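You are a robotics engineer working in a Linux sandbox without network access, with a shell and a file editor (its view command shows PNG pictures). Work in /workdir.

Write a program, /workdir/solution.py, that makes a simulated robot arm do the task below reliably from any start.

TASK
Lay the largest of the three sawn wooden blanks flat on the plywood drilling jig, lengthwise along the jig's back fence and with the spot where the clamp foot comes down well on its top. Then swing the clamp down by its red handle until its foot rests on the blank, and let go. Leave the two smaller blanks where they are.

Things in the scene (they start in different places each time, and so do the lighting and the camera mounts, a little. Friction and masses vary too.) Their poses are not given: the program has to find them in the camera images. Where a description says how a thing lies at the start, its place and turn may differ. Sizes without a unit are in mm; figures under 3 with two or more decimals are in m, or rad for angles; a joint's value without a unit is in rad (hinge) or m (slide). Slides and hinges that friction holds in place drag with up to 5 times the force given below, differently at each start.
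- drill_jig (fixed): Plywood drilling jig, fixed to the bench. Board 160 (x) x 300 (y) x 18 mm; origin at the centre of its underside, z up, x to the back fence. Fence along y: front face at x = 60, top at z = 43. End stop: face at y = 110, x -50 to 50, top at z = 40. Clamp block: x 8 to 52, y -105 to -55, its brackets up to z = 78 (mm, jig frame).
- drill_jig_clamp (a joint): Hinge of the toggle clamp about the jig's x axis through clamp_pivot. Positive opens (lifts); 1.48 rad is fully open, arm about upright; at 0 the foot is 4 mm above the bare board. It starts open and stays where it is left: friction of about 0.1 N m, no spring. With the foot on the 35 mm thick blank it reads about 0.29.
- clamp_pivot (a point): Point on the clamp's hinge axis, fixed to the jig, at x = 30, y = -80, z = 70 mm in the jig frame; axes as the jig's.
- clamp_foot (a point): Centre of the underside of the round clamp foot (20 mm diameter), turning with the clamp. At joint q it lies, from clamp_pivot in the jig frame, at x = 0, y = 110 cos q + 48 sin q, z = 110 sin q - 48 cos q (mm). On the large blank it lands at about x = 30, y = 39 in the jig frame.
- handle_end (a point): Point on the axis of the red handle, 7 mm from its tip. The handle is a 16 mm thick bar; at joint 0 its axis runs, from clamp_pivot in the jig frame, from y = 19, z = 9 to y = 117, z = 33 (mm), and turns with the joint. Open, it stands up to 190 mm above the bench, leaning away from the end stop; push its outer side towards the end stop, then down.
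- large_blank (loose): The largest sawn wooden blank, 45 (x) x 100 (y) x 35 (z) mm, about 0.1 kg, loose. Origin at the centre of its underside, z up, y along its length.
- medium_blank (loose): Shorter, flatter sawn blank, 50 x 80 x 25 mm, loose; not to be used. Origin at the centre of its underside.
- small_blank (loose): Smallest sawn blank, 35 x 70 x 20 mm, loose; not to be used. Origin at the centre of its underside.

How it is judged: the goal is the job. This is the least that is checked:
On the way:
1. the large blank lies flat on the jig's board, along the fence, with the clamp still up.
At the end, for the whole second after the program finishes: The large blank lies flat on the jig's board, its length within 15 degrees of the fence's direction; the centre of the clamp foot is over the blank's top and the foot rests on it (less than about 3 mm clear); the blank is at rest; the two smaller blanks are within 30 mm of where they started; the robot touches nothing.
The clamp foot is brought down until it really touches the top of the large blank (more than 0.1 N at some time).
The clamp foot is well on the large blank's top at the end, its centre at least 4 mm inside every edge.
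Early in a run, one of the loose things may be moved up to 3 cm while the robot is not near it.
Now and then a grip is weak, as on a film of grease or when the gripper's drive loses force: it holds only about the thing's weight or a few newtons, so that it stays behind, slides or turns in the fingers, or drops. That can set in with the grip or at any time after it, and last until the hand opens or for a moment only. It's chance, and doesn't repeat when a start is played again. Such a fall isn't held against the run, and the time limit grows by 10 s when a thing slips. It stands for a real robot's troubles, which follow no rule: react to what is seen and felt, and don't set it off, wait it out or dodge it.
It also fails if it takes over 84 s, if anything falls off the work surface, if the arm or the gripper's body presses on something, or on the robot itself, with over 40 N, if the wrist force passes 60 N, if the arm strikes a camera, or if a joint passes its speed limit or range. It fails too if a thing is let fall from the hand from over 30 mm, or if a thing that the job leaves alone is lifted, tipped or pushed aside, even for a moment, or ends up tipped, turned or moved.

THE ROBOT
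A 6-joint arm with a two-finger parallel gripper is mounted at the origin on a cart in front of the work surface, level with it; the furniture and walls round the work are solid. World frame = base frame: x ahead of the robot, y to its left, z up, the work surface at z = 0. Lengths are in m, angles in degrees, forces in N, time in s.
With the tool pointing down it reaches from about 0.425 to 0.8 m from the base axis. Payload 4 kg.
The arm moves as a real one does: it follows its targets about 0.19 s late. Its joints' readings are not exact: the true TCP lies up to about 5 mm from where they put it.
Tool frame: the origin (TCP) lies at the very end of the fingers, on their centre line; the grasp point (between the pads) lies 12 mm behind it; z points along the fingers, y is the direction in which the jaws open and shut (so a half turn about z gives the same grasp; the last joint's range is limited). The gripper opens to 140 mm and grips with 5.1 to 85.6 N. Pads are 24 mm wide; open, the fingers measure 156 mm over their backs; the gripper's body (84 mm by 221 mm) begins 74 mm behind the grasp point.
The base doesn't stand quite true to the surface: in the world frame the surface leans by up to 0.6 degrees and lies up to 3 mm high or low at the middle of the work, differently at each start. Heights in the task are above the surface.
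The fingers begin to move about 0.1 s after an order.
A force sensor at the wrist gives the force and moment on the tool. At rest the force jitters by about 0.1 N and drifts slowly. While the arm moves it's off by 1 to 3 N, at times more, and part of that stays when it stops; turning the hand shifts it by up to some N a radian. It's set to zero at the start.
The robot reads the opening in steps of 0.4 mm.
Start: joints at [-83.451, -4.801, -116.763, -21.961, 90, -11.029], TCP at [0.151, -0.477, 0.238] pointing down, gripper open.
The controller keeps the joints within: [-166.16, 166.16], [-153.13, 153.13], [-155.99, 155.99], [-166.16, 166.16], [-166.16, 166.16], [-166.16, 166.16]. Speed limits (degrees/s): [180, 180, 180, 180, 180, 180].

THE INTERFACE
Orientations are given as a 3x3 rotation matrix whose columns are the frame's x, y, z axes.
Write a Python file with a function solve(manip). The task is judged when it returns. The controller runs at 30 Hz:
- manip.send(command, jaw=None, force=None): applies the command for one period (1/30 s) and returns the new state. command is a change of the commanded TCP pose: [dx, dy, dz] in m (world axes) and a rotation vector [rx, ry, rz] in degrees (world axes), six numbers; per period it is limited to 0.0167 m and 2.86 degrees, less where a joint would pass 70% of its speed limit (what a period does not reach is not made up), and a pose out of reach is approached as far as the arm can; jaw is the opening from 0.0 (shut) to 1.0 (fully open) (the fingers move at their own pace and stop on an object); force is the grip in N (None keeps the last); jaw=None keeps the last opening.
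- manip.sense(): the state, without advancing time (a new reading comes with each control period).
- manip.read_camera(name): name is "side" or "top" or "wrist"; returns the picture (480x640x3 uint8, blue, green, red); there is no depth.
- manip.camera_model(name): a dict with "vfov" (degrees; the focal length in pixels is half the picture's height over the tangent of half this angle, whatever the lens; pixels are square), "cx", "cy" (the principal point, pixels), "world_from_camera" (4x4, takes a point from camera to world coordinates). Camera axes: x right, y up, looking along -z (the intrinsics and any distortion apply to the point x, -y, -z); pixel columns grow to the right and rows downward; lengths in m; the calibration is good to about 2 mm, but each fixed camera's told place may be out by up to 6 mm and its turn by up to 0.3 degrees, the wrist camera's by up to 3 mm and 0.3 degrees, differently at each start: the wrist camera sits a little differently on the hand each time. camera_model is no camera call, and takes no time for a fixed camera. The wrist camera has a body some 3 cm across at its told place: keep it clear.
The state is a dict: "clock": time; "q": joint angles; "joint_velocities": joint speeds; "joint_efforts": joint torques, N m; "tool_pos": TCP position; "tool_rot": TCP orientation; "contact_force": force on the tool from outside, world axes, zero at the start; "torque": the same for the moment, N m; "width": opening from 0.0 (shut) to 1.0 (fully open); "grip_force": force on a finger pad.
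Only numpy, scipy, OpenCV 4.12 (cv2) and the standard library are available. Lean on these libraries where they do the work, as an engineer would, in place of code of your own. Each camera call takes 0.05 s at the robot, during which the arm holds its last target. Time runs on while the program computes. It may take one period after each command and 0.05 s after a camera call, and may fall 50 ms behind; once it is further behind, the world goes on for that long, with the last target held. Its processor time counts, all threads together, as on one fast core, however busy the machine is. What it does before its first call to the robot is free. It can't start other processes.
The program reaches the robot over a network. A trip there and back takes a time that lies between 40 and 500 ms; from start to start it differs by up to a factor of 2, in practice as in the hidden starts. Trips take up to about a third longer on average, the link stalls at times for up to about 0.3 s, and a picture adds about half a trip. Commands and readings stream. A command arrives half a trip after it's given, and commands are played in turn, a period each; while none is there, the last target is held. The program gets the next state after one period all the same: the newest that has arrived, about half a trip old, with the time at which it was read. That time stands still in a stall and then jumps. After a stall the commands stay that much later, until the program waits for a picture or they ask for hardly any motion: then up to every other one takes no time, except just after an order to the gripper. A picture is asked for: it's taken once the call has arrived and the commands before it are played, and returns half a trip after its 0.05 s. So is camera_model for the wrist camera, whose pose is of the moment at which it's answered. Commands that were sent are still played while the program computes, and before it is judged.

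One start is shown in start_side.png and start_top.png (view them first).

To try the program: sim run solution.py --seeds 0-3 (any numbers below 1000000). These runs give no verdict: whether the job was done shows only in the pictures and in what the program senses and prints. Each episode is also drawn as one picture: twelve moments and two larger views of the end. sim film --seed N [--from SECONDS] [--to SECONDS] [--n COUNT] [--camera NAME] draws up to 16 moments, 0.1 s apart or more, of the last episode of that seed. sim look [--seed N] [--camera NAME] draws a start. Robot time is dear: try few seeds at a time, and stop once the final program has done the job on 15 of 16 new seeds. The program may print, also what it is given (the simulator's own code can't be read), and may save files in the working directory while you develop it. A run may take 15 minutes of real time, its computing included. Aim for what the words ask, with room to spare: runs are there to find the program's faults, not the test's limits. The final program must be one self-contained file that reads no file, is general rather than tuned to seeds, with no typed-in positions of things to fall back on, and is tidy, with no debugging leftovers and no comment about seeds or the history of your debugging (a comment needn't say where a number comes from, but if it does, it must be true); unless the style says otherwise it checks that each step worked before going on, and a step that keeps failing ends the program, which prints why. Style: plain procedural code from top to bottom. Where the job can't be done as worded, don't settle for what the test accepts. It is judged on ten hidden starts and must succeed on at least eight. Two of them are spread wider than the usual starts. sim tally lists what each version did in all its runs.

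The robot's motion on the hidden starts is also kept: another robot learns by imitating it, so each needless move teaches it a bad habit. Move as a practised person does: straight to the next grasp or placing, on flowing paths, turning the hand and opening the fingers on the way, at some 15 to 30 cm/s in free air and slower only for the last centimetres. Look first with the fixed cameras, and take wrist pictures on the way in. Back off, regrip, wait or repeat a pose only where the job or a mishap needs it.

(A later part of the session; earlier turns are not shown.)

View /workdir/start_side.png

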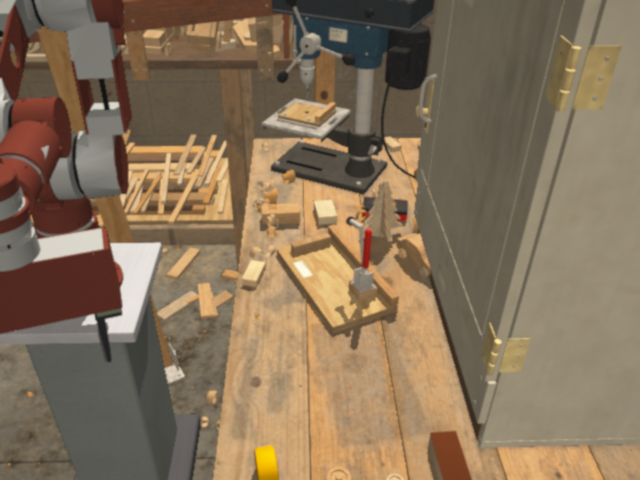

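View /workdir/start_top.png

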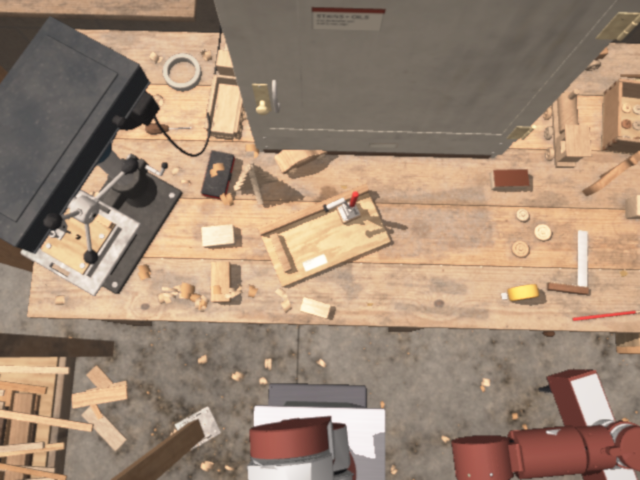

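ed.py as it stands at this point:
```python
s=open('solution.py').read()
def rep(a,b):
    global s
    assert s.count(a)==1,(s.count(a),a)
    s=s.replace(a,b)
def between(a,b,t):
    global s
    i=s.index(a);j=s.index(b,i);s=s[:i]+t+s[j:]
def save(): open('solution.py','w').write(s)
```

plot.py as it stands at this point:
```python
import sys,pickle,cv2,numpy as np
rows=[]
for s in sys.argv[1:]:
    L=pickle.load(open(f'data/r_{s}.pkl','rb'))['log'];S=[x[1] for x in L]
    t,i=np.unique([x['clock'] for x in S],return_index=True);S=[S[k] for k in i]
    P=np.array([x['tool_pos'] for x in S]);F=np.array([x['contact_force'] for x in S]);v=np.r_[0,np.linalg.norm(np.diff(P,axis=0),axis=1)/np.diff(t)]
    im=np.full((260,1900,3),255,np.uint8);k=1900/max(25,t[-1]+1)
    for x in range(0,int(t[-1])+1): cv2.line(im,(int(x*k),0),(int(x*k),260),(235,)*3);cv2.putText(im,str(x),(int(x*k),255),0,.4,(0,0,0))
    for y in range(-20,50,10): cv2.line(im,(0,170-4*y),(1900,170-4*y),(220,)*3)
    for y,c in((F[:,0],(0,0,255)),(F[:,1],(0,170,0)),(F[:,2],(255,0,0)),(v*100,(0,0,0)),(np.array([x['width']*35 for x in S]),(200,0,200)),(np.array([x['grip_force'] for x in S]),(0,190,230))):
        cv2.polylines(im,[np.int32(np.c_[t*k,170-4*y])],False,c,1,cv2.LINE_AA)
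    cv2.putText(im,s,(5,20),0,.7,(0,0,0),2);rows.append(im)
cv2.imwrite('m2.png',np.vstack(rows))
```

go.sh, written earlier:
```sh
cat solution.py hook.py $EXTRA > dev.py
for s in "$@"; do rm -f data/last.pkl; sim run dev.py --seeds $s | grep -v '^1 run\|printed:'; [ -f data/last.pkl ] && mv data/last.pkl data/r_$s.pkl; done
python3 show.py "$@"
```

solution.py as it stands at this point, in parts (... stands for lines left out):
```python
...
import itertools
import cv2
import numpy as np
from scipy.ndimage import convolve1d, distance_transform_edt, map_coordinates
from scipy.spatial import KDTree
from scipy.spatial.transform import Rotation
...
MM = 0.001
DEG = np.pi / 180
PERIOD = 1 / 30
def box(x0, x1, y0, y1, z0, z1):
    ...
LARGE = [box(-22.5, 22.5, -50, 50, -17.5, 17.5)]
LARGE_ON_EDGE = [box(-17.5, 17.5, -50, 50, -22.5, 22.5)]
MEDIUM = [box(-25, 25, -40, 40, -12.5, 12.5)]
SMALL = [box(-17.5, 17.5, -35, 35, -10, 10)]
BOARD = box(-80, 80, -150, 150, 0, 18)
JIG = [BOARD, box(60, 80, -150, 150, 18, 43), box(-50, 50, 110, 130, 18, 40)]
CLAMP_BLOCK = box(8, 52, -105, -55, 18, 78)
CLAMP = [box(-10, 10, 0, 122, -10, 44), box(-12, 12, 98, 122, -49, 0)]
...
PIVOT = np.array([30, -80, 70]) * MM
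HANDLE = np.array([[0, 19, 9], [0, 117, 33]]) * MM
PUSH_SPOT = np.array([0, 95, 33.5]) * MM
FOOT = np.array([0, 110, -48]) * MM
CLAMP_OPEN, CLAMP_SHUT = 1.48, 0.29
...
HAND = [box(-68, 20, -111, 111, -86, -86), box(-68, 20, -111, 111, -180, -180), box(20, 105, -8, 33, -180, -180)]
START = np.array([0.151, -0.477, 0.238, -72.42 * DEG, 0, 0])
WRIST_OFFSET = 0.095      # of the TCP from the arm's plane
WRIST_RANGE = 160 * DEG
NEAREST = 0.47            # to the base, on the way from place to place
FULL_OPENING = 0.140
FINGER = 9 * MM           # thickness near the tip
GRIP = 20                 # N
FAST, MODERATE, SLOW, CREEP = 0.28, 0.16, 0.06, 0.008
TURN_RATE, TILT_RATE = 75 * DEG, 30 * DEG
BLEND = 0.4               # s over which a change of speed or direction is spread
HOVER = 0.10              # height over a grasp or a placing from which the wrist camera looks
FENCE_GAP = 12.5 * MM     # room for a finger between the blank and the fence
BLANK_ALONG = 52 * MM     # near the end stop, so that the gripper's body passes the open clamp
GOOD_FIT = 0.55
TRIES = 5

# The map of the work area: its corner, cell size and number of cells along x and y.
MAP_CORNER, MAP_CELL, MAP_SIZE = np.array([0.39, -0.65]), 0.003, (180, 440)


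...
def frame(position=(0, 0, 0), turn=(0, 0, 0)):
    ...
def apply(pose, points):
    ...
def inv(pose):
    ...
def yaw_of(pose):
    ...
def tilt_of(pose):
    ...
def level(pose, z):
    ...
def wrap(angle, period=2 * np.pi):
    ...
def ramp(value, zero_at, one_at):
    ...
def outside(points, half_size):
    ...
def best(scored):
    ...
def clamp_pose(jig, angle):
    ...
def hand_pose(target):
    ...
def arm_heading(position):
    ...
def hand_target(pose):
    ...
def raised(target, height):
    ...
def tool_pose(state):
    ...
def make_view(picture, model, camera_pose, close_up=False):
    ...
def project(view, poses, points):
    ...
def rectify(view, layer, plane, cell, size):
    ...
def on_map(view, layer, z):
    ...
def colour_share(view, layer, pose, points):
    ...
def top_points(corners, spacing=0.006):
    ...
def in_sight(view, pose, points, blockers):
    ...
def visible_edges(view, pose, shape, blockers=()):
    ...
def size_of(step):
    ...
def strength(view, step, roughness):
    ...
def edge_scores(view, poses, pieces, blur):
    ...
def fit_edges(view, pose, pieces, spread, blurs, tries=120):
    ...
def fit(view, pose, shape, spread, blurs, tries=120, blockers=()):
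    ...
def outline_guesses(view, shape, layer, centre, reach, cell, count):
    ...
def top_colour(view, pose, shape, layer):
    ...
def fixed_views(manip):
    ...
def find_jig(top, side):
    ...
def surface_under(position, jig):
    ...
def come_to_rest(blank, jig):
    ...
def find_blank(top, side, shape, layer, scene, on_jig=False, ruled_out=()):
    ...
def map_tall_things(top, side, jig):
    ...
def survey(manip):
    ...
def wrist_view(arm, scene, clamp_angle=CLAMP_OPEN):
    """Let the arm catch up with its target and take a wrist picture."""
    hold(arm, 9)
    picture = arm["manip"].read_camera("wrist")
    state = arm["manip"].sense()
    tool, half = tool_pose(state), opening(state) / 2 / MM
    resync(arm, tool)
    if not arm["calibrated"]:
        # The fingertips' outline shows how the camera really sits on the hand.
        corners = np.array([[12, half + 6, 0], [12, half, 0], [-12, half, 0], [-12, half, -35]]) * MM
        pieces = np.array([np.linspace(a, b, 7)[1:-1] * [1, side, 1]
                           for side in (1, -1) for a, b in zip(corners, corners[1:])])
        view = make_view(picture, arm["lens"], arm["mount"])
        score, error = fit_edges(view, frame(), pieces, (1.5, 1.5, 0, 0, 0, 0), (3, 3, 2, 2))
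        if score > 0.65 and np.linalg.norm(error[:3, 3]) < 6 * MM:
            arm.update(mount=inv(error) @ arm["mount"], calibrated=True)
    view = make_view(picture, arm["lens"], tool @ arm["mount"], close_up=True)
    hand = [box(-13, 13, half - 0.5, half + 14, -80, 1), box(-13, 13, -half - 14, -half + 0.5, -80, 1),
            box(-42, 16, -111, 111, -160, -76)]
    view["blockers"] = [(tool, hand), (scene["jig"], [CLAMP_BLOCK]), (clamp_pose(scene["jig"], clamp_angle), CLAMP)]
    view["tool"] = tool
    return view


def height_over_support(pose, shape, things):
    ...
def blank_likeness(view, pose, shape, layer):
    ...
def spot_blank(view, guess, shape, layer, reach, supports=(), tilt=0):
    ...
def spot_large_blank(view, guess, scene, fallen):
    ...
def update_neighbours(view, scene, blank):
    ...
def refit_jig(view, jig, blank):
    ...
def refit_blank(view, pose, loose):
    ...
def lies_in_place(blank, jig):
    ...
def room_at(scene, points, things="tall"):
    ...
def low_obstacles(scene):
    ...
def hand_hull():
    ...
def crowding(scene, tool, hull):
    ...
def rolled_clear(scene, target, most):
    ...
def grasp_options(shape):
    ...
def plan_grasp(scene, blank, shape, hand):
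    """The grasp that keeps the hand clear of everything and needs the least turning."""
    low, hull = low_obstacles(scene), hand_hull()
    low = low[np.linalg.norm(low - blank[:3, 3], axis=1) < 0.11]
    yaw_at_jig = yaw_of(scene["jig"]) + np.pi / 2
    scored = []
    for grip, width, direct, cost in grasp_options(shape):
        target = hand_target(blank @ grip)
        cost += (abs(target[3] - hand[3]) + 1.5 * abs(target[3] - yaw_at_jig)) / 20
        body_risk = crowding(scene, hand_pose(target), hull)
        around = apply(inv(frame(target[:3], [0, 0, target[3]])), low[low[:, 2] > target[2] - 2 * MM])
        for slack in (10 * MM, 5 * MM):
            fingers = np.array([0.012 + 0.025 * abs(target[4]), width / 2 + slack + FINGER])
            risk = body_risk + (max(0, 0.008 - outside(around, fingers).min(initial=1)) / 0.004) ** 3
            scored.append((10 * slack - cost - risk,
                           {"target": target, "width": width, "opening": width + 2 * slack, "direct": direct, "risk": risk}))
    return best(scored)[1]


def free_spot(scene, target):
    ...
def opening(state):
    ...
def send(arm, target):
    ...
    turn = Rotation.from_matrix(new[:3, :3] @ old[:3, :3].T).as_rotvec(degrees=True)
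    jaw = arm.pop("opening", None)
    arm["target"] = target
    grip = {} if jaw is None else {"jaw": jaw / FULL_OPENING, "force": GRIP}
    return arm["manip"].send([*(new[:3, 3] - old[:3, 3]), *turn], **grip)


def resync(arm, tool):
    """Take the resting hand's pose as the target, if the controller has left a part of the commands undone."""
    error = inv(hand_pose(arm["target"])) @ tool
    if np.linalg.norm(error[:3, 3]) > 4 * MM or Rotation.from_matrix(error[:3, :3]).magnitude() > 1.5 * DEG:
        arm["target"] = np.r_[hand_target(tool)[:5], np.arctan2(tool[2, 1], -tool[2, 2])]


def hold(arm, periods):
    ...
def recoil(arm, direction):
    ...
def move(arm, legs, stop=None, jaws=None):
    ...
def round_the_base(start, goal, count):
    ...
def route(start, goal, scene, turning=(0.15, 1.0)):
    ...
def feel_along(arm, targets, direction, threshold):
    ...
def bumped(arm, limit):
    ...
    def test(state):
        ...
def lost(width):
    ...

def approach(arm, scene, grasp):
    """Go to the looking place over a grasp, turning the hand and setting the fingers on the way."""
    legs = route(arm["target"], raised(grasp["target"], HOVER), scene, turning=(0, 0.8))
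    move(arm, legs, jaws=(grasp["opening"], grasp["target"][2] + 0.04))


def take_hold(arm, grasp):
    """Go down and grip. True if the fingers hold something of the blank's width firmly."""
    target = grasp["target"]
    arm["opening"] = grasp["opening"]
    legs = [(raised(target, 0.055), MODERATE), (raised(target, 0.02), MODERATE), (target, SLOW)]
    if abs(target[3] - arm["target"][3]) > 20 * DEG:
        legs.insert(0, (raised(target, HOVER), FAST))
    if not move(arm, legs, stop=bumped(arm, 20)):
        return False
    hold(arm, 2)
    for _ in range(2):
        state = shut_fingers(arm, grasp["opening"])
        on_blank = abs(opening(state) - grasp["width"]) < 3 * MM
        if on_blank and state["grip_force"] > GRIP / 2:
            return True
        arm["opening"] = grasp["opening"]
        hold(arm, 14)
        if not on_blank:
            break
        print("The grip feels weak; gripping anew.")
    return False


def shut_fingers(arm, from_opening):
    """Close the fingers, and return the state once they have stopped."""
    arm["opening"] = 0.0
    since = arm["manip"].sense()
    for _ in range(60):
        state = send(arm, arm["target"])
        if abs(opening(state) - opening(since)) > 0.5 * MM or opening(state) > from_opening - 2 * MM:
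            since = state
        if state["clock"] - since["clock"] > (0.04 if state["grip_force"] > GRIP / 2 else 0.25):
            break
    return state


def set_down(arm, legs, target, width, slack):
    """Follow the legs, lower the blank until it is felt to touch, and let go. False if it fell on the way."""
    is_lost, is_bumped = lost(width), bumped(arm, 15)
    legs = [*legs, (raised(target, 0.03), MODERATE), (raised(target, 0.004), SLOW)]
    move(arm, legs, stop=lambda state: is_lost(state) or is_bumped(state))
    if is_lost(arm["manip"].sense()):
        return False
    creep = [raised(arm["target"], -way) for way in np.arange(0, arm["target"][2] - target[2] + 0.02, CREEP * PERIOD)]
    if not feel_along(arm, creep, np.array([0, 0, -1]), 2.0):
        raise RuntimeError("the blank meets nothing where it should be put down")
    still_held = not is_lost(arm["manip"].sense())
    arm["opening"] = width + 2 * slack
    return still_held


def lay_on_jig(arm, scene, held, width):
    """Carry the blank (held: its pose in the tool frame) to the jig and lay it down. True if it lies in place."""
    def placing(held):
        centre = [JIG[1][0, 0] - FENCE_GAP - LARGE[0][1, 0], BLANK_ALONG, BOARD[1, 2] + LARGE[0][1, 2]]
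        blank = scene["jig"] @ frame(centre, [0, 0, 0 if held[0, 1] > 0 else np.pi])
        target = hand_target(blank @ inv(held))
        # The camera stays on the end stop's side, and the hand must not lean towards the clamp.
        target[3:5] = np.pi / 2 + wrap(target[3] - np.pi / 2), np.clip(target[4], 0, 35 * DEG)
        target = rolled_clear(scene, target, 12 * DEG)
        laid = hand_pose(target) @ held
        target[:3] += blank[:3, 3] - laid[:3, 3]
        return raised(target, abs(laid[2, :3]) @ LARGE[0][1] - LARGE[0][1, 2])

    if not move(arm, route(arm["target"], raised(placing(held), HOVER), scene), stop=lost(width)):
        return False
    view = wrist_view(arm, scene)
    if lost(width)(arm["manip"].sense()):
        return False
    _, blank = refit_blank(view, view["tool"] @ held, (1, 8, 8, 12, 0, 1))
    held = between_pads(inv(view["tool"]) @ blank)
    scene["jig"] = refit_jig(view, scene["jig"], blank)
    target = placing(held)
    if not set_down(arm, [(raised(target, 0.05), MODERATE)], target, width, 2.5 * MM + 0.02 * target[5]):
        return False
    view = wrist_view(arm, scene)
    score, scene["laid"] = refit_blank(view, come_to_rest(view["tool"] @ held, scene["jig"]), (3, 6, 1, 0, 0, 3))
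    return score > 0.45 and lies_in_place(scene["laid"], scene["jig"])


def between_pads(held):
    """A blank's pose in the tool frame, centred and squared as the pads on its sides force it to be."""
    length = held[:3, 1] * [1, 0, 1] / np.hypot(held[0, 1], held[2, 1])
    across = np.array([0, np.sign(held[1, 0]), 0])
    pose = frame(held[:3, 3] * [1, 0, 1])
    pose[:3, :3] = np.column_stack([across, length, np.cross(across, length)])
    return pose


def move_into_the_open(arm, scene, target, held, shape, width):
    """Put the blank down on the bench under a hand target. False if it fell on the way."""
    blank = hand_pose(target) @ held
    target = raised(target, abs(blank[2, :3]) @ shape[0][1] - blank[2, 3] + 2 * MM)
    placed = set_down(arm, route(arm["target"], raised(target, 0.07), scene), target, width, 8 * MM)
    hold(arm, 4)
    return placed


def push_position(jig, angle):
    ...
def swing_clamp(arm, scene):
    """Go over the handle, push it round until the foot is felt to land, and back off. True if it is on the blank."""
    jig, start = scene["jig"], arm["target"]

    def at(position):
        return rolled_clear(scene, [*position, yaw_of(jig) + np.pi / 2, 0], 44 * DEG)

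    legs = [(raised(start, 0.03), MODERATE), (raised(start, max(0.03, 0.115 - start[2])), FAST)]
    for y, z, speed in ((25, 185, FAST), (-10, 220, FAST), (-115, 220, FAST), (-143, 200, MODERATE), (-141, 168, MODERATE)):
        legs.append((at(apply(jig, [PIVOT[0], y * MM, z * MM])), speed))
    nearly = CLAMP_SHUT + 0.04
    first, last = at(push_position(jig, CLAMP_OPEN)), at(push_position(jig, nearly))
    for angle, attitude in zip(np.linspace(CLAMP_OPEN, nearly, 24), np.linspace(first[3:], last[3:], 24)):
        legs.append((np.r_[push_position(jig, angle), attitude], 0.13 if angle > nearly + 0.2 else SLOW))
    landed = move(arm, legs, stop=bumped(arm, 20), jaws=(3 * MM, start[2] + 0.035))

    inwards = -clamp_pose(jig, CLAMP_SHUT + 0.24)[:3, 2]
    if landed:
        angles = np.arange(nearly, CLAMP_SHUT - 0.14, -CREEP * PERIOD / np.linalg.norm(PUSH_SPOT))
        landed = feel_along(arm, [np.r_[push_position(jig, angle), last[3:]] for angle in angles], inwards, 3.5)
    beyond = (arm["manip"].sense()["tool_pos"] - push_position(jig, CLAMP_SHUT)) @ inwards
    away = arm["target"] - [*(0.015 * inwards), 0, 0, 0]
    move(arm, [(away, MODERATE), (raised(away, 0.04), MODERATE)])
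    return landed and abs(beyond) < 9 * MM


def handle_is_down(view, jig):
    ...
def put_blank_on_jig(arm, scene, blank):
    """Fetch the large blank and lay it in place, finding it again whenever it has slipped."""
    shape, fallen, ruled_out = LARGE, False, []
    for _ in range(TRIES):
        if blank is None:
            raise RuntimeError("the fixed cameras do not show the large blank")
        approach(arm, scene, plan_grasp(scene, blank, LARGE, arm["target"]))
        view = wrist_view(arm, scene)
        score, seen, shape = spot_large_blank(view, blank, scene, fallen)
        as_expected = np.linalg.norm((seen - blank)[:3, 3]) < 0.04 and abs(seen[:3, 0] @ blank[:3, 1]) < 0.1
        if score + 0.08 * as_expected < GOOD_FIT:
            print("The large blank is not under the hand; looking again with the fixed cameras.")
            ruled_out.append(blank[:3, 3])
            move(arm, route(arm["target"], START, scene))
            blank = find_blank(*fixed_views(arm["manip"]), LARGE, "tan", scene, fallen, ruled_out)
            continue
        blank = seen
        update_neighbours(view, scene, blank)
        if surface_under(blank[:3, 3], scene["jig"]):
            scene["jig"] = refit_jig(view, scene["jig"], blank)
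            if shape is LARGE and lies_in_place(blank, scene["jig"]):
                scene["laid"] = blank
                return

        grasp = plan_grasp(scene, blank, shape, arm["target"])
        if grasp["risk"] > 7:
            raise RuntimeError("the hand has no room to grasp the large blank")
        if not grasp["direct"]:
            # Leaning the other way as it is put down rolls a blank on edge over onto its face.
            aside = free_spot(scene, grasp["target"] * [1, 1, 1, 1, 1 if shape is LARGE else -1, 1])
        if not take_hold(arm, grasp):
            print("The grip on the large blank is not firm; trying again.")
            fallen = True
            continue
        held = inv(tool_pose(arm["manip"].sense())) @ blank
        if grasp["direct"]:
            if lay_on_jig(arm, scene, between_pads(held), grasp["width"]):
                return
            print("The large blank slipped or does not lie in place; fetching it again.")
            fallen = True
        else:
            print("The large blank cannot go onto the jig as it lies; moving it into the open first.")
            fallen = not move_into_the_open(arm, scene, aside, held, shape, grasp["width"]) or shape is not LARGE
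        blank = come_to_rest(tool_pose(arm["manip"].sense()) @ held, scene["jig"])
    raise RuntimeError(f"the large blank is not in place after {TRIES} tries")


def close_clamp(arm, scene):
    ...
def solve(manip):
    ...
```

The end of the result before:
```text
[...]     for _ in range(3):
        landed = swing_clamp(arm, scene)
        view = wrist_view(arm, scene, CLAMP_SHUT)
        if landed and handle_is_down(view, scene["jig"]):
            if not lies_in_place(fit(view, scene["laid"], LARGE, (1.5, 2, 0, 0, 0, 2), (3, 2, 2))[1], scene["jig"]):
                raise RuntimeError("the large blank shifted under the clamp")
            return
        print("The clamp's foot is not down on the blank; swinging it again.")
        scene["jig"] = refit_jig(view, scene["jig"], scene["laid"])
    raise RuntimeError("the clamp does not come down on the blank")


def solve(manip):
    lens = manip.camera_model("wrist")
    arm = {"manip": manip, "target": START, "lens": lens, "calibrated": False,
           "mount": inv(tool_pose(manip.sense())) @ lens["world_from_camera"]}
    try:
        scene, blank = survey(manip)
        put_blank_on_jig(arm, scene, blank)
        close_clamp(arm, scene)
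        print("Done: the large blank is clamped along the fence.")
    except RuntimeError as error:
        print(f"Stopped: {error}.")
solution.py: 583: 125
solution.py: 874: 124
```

```bash
cd /workdir; python3 - <<'E'
import ed
from ed import *
def cut(a,b):
    i=ed.s.index(a);j=ed.s.index(b,i);t=ed.s[i:j];rep(t,'');return t
t=cut('def shut_fingers','def set_down');rep('def take_hold',t+'def take_hold')
t=cut('def between_pads','def move_into_the_open');rep('def lay_on_jig',t+'def lay_on_jig')
rep('    resync(arm, tool)\n','    if np.abs(state["joint_velocities"]).max() < 1:\n        resync(arm, tool)\n')
rep('np.array([0, 0, -1]), 2.0)','np.array([0, 0, -1]), 2.5)')
rep('''    for y, z, speed in ((25, 185, FAST), (-10, 220, FAST), (-115, 220, FAST), (-143, 200, MODERATE), (-141, 168, MODERATE)):
''','''    for y, z, speed in OVER_THE_HANDLE:
''')
rep('TRIES = 5\n','''TRIES = 6

# The way over the open clamp to the outer side of its handle: y and z in the jig's frame (mm), and speed.
OVER_THE_HANDLE = [(25, 185, FAST), (-10, 220, FAST), (-115, 220, FAST), (-143, 200, MODERATE), (-141, 168, MODERATE)]
''')
rep('GOOD_FIT = 0.55','GOOD_FIT = 0.55           # least score of a blank in a wrist picture')
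between('            scored.append((10 * slack','    return best(scored)[1]','''            grasp = {"target": target, "width": width, "opening": width + 2 * slack, "direct": direct, "risk": risk}
            scored.append((10 * slack - cost - risk, grasp))
''')
rep('    shape, fallen, ruled_out = LARGE, False, []','    fallen, ruled_out = False, []')
save()
E
bash go.sh 100 101 102 103; python3 plot.py 100 101 102 103
```

View /workdir/m.png

View /workdir/m2.png

```text
seed 100: ran (23.52 s, 1.22 s of it while the program computed)
  peaks (forces smoothed over 0.04 s; joint_speed as a share of its limit): {'wrist_N': 24.11, 'joint_speed': 0.25}
      2.0 survey jig (598.1 -96.7 0.0 yaw -6.1 tilt 0.0) blank (429.5 250.3 17.5 yaw 151.4 tilt 0.0) others ['(454.8 103.6 12.5 yaw 169.2 tilt 0.0)', '(569.3 201.4 10.0 yaw 5.5 tilt 0.0)']
      2.0 plan_grasp off [ 0. -0. -5.] yaw 61 lean 8 open 65 direct True risk 0.00
      6.4 fit_edges calib 0.79 (-1.3 -0.2 0.0 yaw 0.0 tilt 0.0)
      6.5 spot_blank tan 0.77 (427.2 259.0 12.9 yaw 150.8 tilt 0.0)
      6.5 plan_grasp off [-0.  0. -5.] yaw 61 lean 8 open 65 direct True risk 0.00
     11.4 refit_blank 0.81 rel (-0.1 2.0 -0.4 yaw 0.9 tilt 0.0)
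     11.5 refit_jig (599.4 -87.1 -2.1 yaw -6.9 tilt 0.0) 0.78
     14.6 feel_along True after 8.1 mm (cmd 8.0)
     15.4 refit_blank 0.81 rel (-1.8 0.5 -3.6 yaw -0.3 tilt 0.0)
     15.4 lies_in_place True (27.0 51.8 31.9 yaw 179.7 tilt 0.0)
     20.6 feel_along True after 7.0 mm (cmd 6.9)
     22.1 lies_in_place True (27.5 54.3 31.9 yaw -179.9 tilt 0.0)
    Done: the large blank is clamped along the fence.
seed 100 drawn, picture: /workdir/pics/film_32_100.png
seed 101: ran (22.42 s, 1.2 s of it while the program computed)
  peaks (forces smoothed over 0.04 s; joint_speed as a share of its limit): {'wrist_N': 14.85, 'joint_speed': 0.51}
      2.1 survey jig (614.3 -122.1 0.0 yaw 12.5 tilt 0.0) blank (492.8 150.9 17.5 yaw 111.9 tilt 0.0) others ['(504.1 328.9 12.5 yaw 1.1 tilt 0.0)', '(387.9 95.3 10.0 yaw 166.5 tilt 0.0)']
      2.1 plan_grasp off [-0.  0. -5.] yaw 22 lean 8 open 65 direct True risk 0.00
      6.0 fit_edges calib 0.85 (-1.3 0.1 0.0 yaw 0.0 tilt 0.0)
      6.2 spot_blank tan 0.71 (466.5 153.9 12.6 yaw 112.5 tilt 0.0)
      6.2 spot_blank pale 0.38 (391.9 106.7 13.0 yaw 166.6 tilt 0.0)
      6.2 plan_grasp off [-0. -0. -5.] yaw 23 lean 8 open 65 direct True risk 0.00
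     11.1 refit_blank 0.87 rel (-0.7 1.5 -0.3 yaw 0.6 tilt 0.0)
     11.2 refit_jig (613.9 -119.3 -3.9 yaw 12.9 tilt 0.0) 0.73
     13.6 feel_along True after 3.3 mm (cmd 3.0)
     14.4 refit_blank 0.82 rel (-1.6 1.0 -0.4 yaw 0.3 tilt 0.0)
     14.4 lies_in_place True (25.5 51.5 35.1 yaw -179.7 tilt 0.0)
     19.4 feel_along True after 4.8 mm (cmd 4.7)
     21.0 lies_in_place True (26.0 57.1 35.1 yaw -179.1 tilt 0.0)
    Done: the large blank is clamped along the fence.
seed 101 drawn, picture: /workdir/pics/film_33_101.png
seed 102: ran (22.86 s, 1.23 s of it while the program computed)
  peaks (forces smoothed over 0.04 s; joint_speed as a share of its limit): {'wrist_N': 18.38, 'joint_speed': 0.54}
      1.8 survey jig (507.7 -219.5 0.0 yaw 1.9 tilt 0.0) blank (500.1 200.2 17.5 yaw 79.4 tilt 0.0) others ['(617.3 231.7 12.5 yaw 171.1 tilt 0.0)', '(412.0 108.1 10.0 yaw 29.3 tilt 0.0)']
      1.8 plan_grasp off [ 0.  0. -5.] yaw -11 lean 8 open 65 direct True risk 0.00
      5.9 fit_edges calib 0.86 (3.0 0.0 0.0 yaw 0.0 tilt 0.0)
      6.0 spot_blank tan 0.71 (464.2 193.6 11.6 yaw 80.0 tilt 0.0)
      6.1 spot_blank pale 0.48 (413.5 112.8 6.4 yaw 28.3 tilt 0.0)
      6.1 plan_grasp off [ 0.  0. -5.] yaw -10 lean 8 open 65 direct True risk 0.00
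     11.3 refit_blank 0.83 rel (0.2 1.6 -3.1 yaw -0.3 tilt 0.0)
     11.4 refit_jig (498.6 -225.9 -8.4 yaw 2.3 tilt 0.0) 0.78
     14.3 feel_along True after 6.4 mm (cmd 6.4)
     15.1 refit_blank 0.86 rel (-1.5 0.8 -2.0 yaw 0.7 tilt 0.0)
     15.1 lies_in_place True (26.5 51.4 33.5 yaw -179.3 tilt 0.0)
     19.9 feel_along True after 3.6 mm (cmd 3.6)
     21.4 lies_in_place True (27.7 53.3 33.5 yaw 179.7 tilt 0.0)
    Done: the large blank is clamped along the fence.
seed 102 drawn, picture: /workdir/pics/film_34_102.png
seed 103: ran (21.57 s, 1.14 s of it while the program computed)
  peaks (forces smoothed over 0.04 s; joint_speed as a share of its limit): {'wrist_N': 10.3, 'joint_speed': 0.51}
      1.7 survey jig (522.7 -222.8 0.0 yaw 22.2 tilt 0.0) blank (544.3 113.7 17.5 yaw 80.9 tilt 0.0) others ['(468.3 302.4 12.5 yaw 23.8 tilt 0.0)', '(600.8 290.8 10.0 yaw 149.6 tilt 0.0)']
      1.7 plan_grasp off [ 0.  0. -5.] yaw -9 lean 8 open 65 direct True risk 0.00
      5.6 fit_edges calib 0.86 (-0.6 1.5 0.0 yaw 0.0 tilt 0.0)
      5.6 spot_blank tan 0.65 (526.6 92.3 10.9 yaw 79.2 tilt 0.0)
      5.6 plan_grasp off [ 0.  0. -5.] yaw -11 lean 8 open 65 direct True risk 0.00
     10.9 refit_blank 0.82 rel (-0.8 -0.4 2.2 yaw 0.3 tilt 0.0)
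     11.1 refit_jig (521.7 -235.0 -6.8 yaw 21.5 tilt 0.0) 0.77
     13.3 feel_along True after 2.4 mm (cmd 2.3)
     14.0 refit_blank 0.81 rel (0.3 0.6 -0.7 yaw -0.2 tilt 0.0)
     14.0 lies_in_place True (24.7 51.6 34.8 yaw 179.8 tilt 0.0)
     18.7 feel_along True after 2.9 mm (cmd 2.8)
     20.2 lies_in_place True (26.2 52.6 34.8 yaw -178.8 tilt 0.0)
    Done: the large blank is clamped along the fence.
seed 103 drawn, picture: /workdir/pics/film_35_103.png
```

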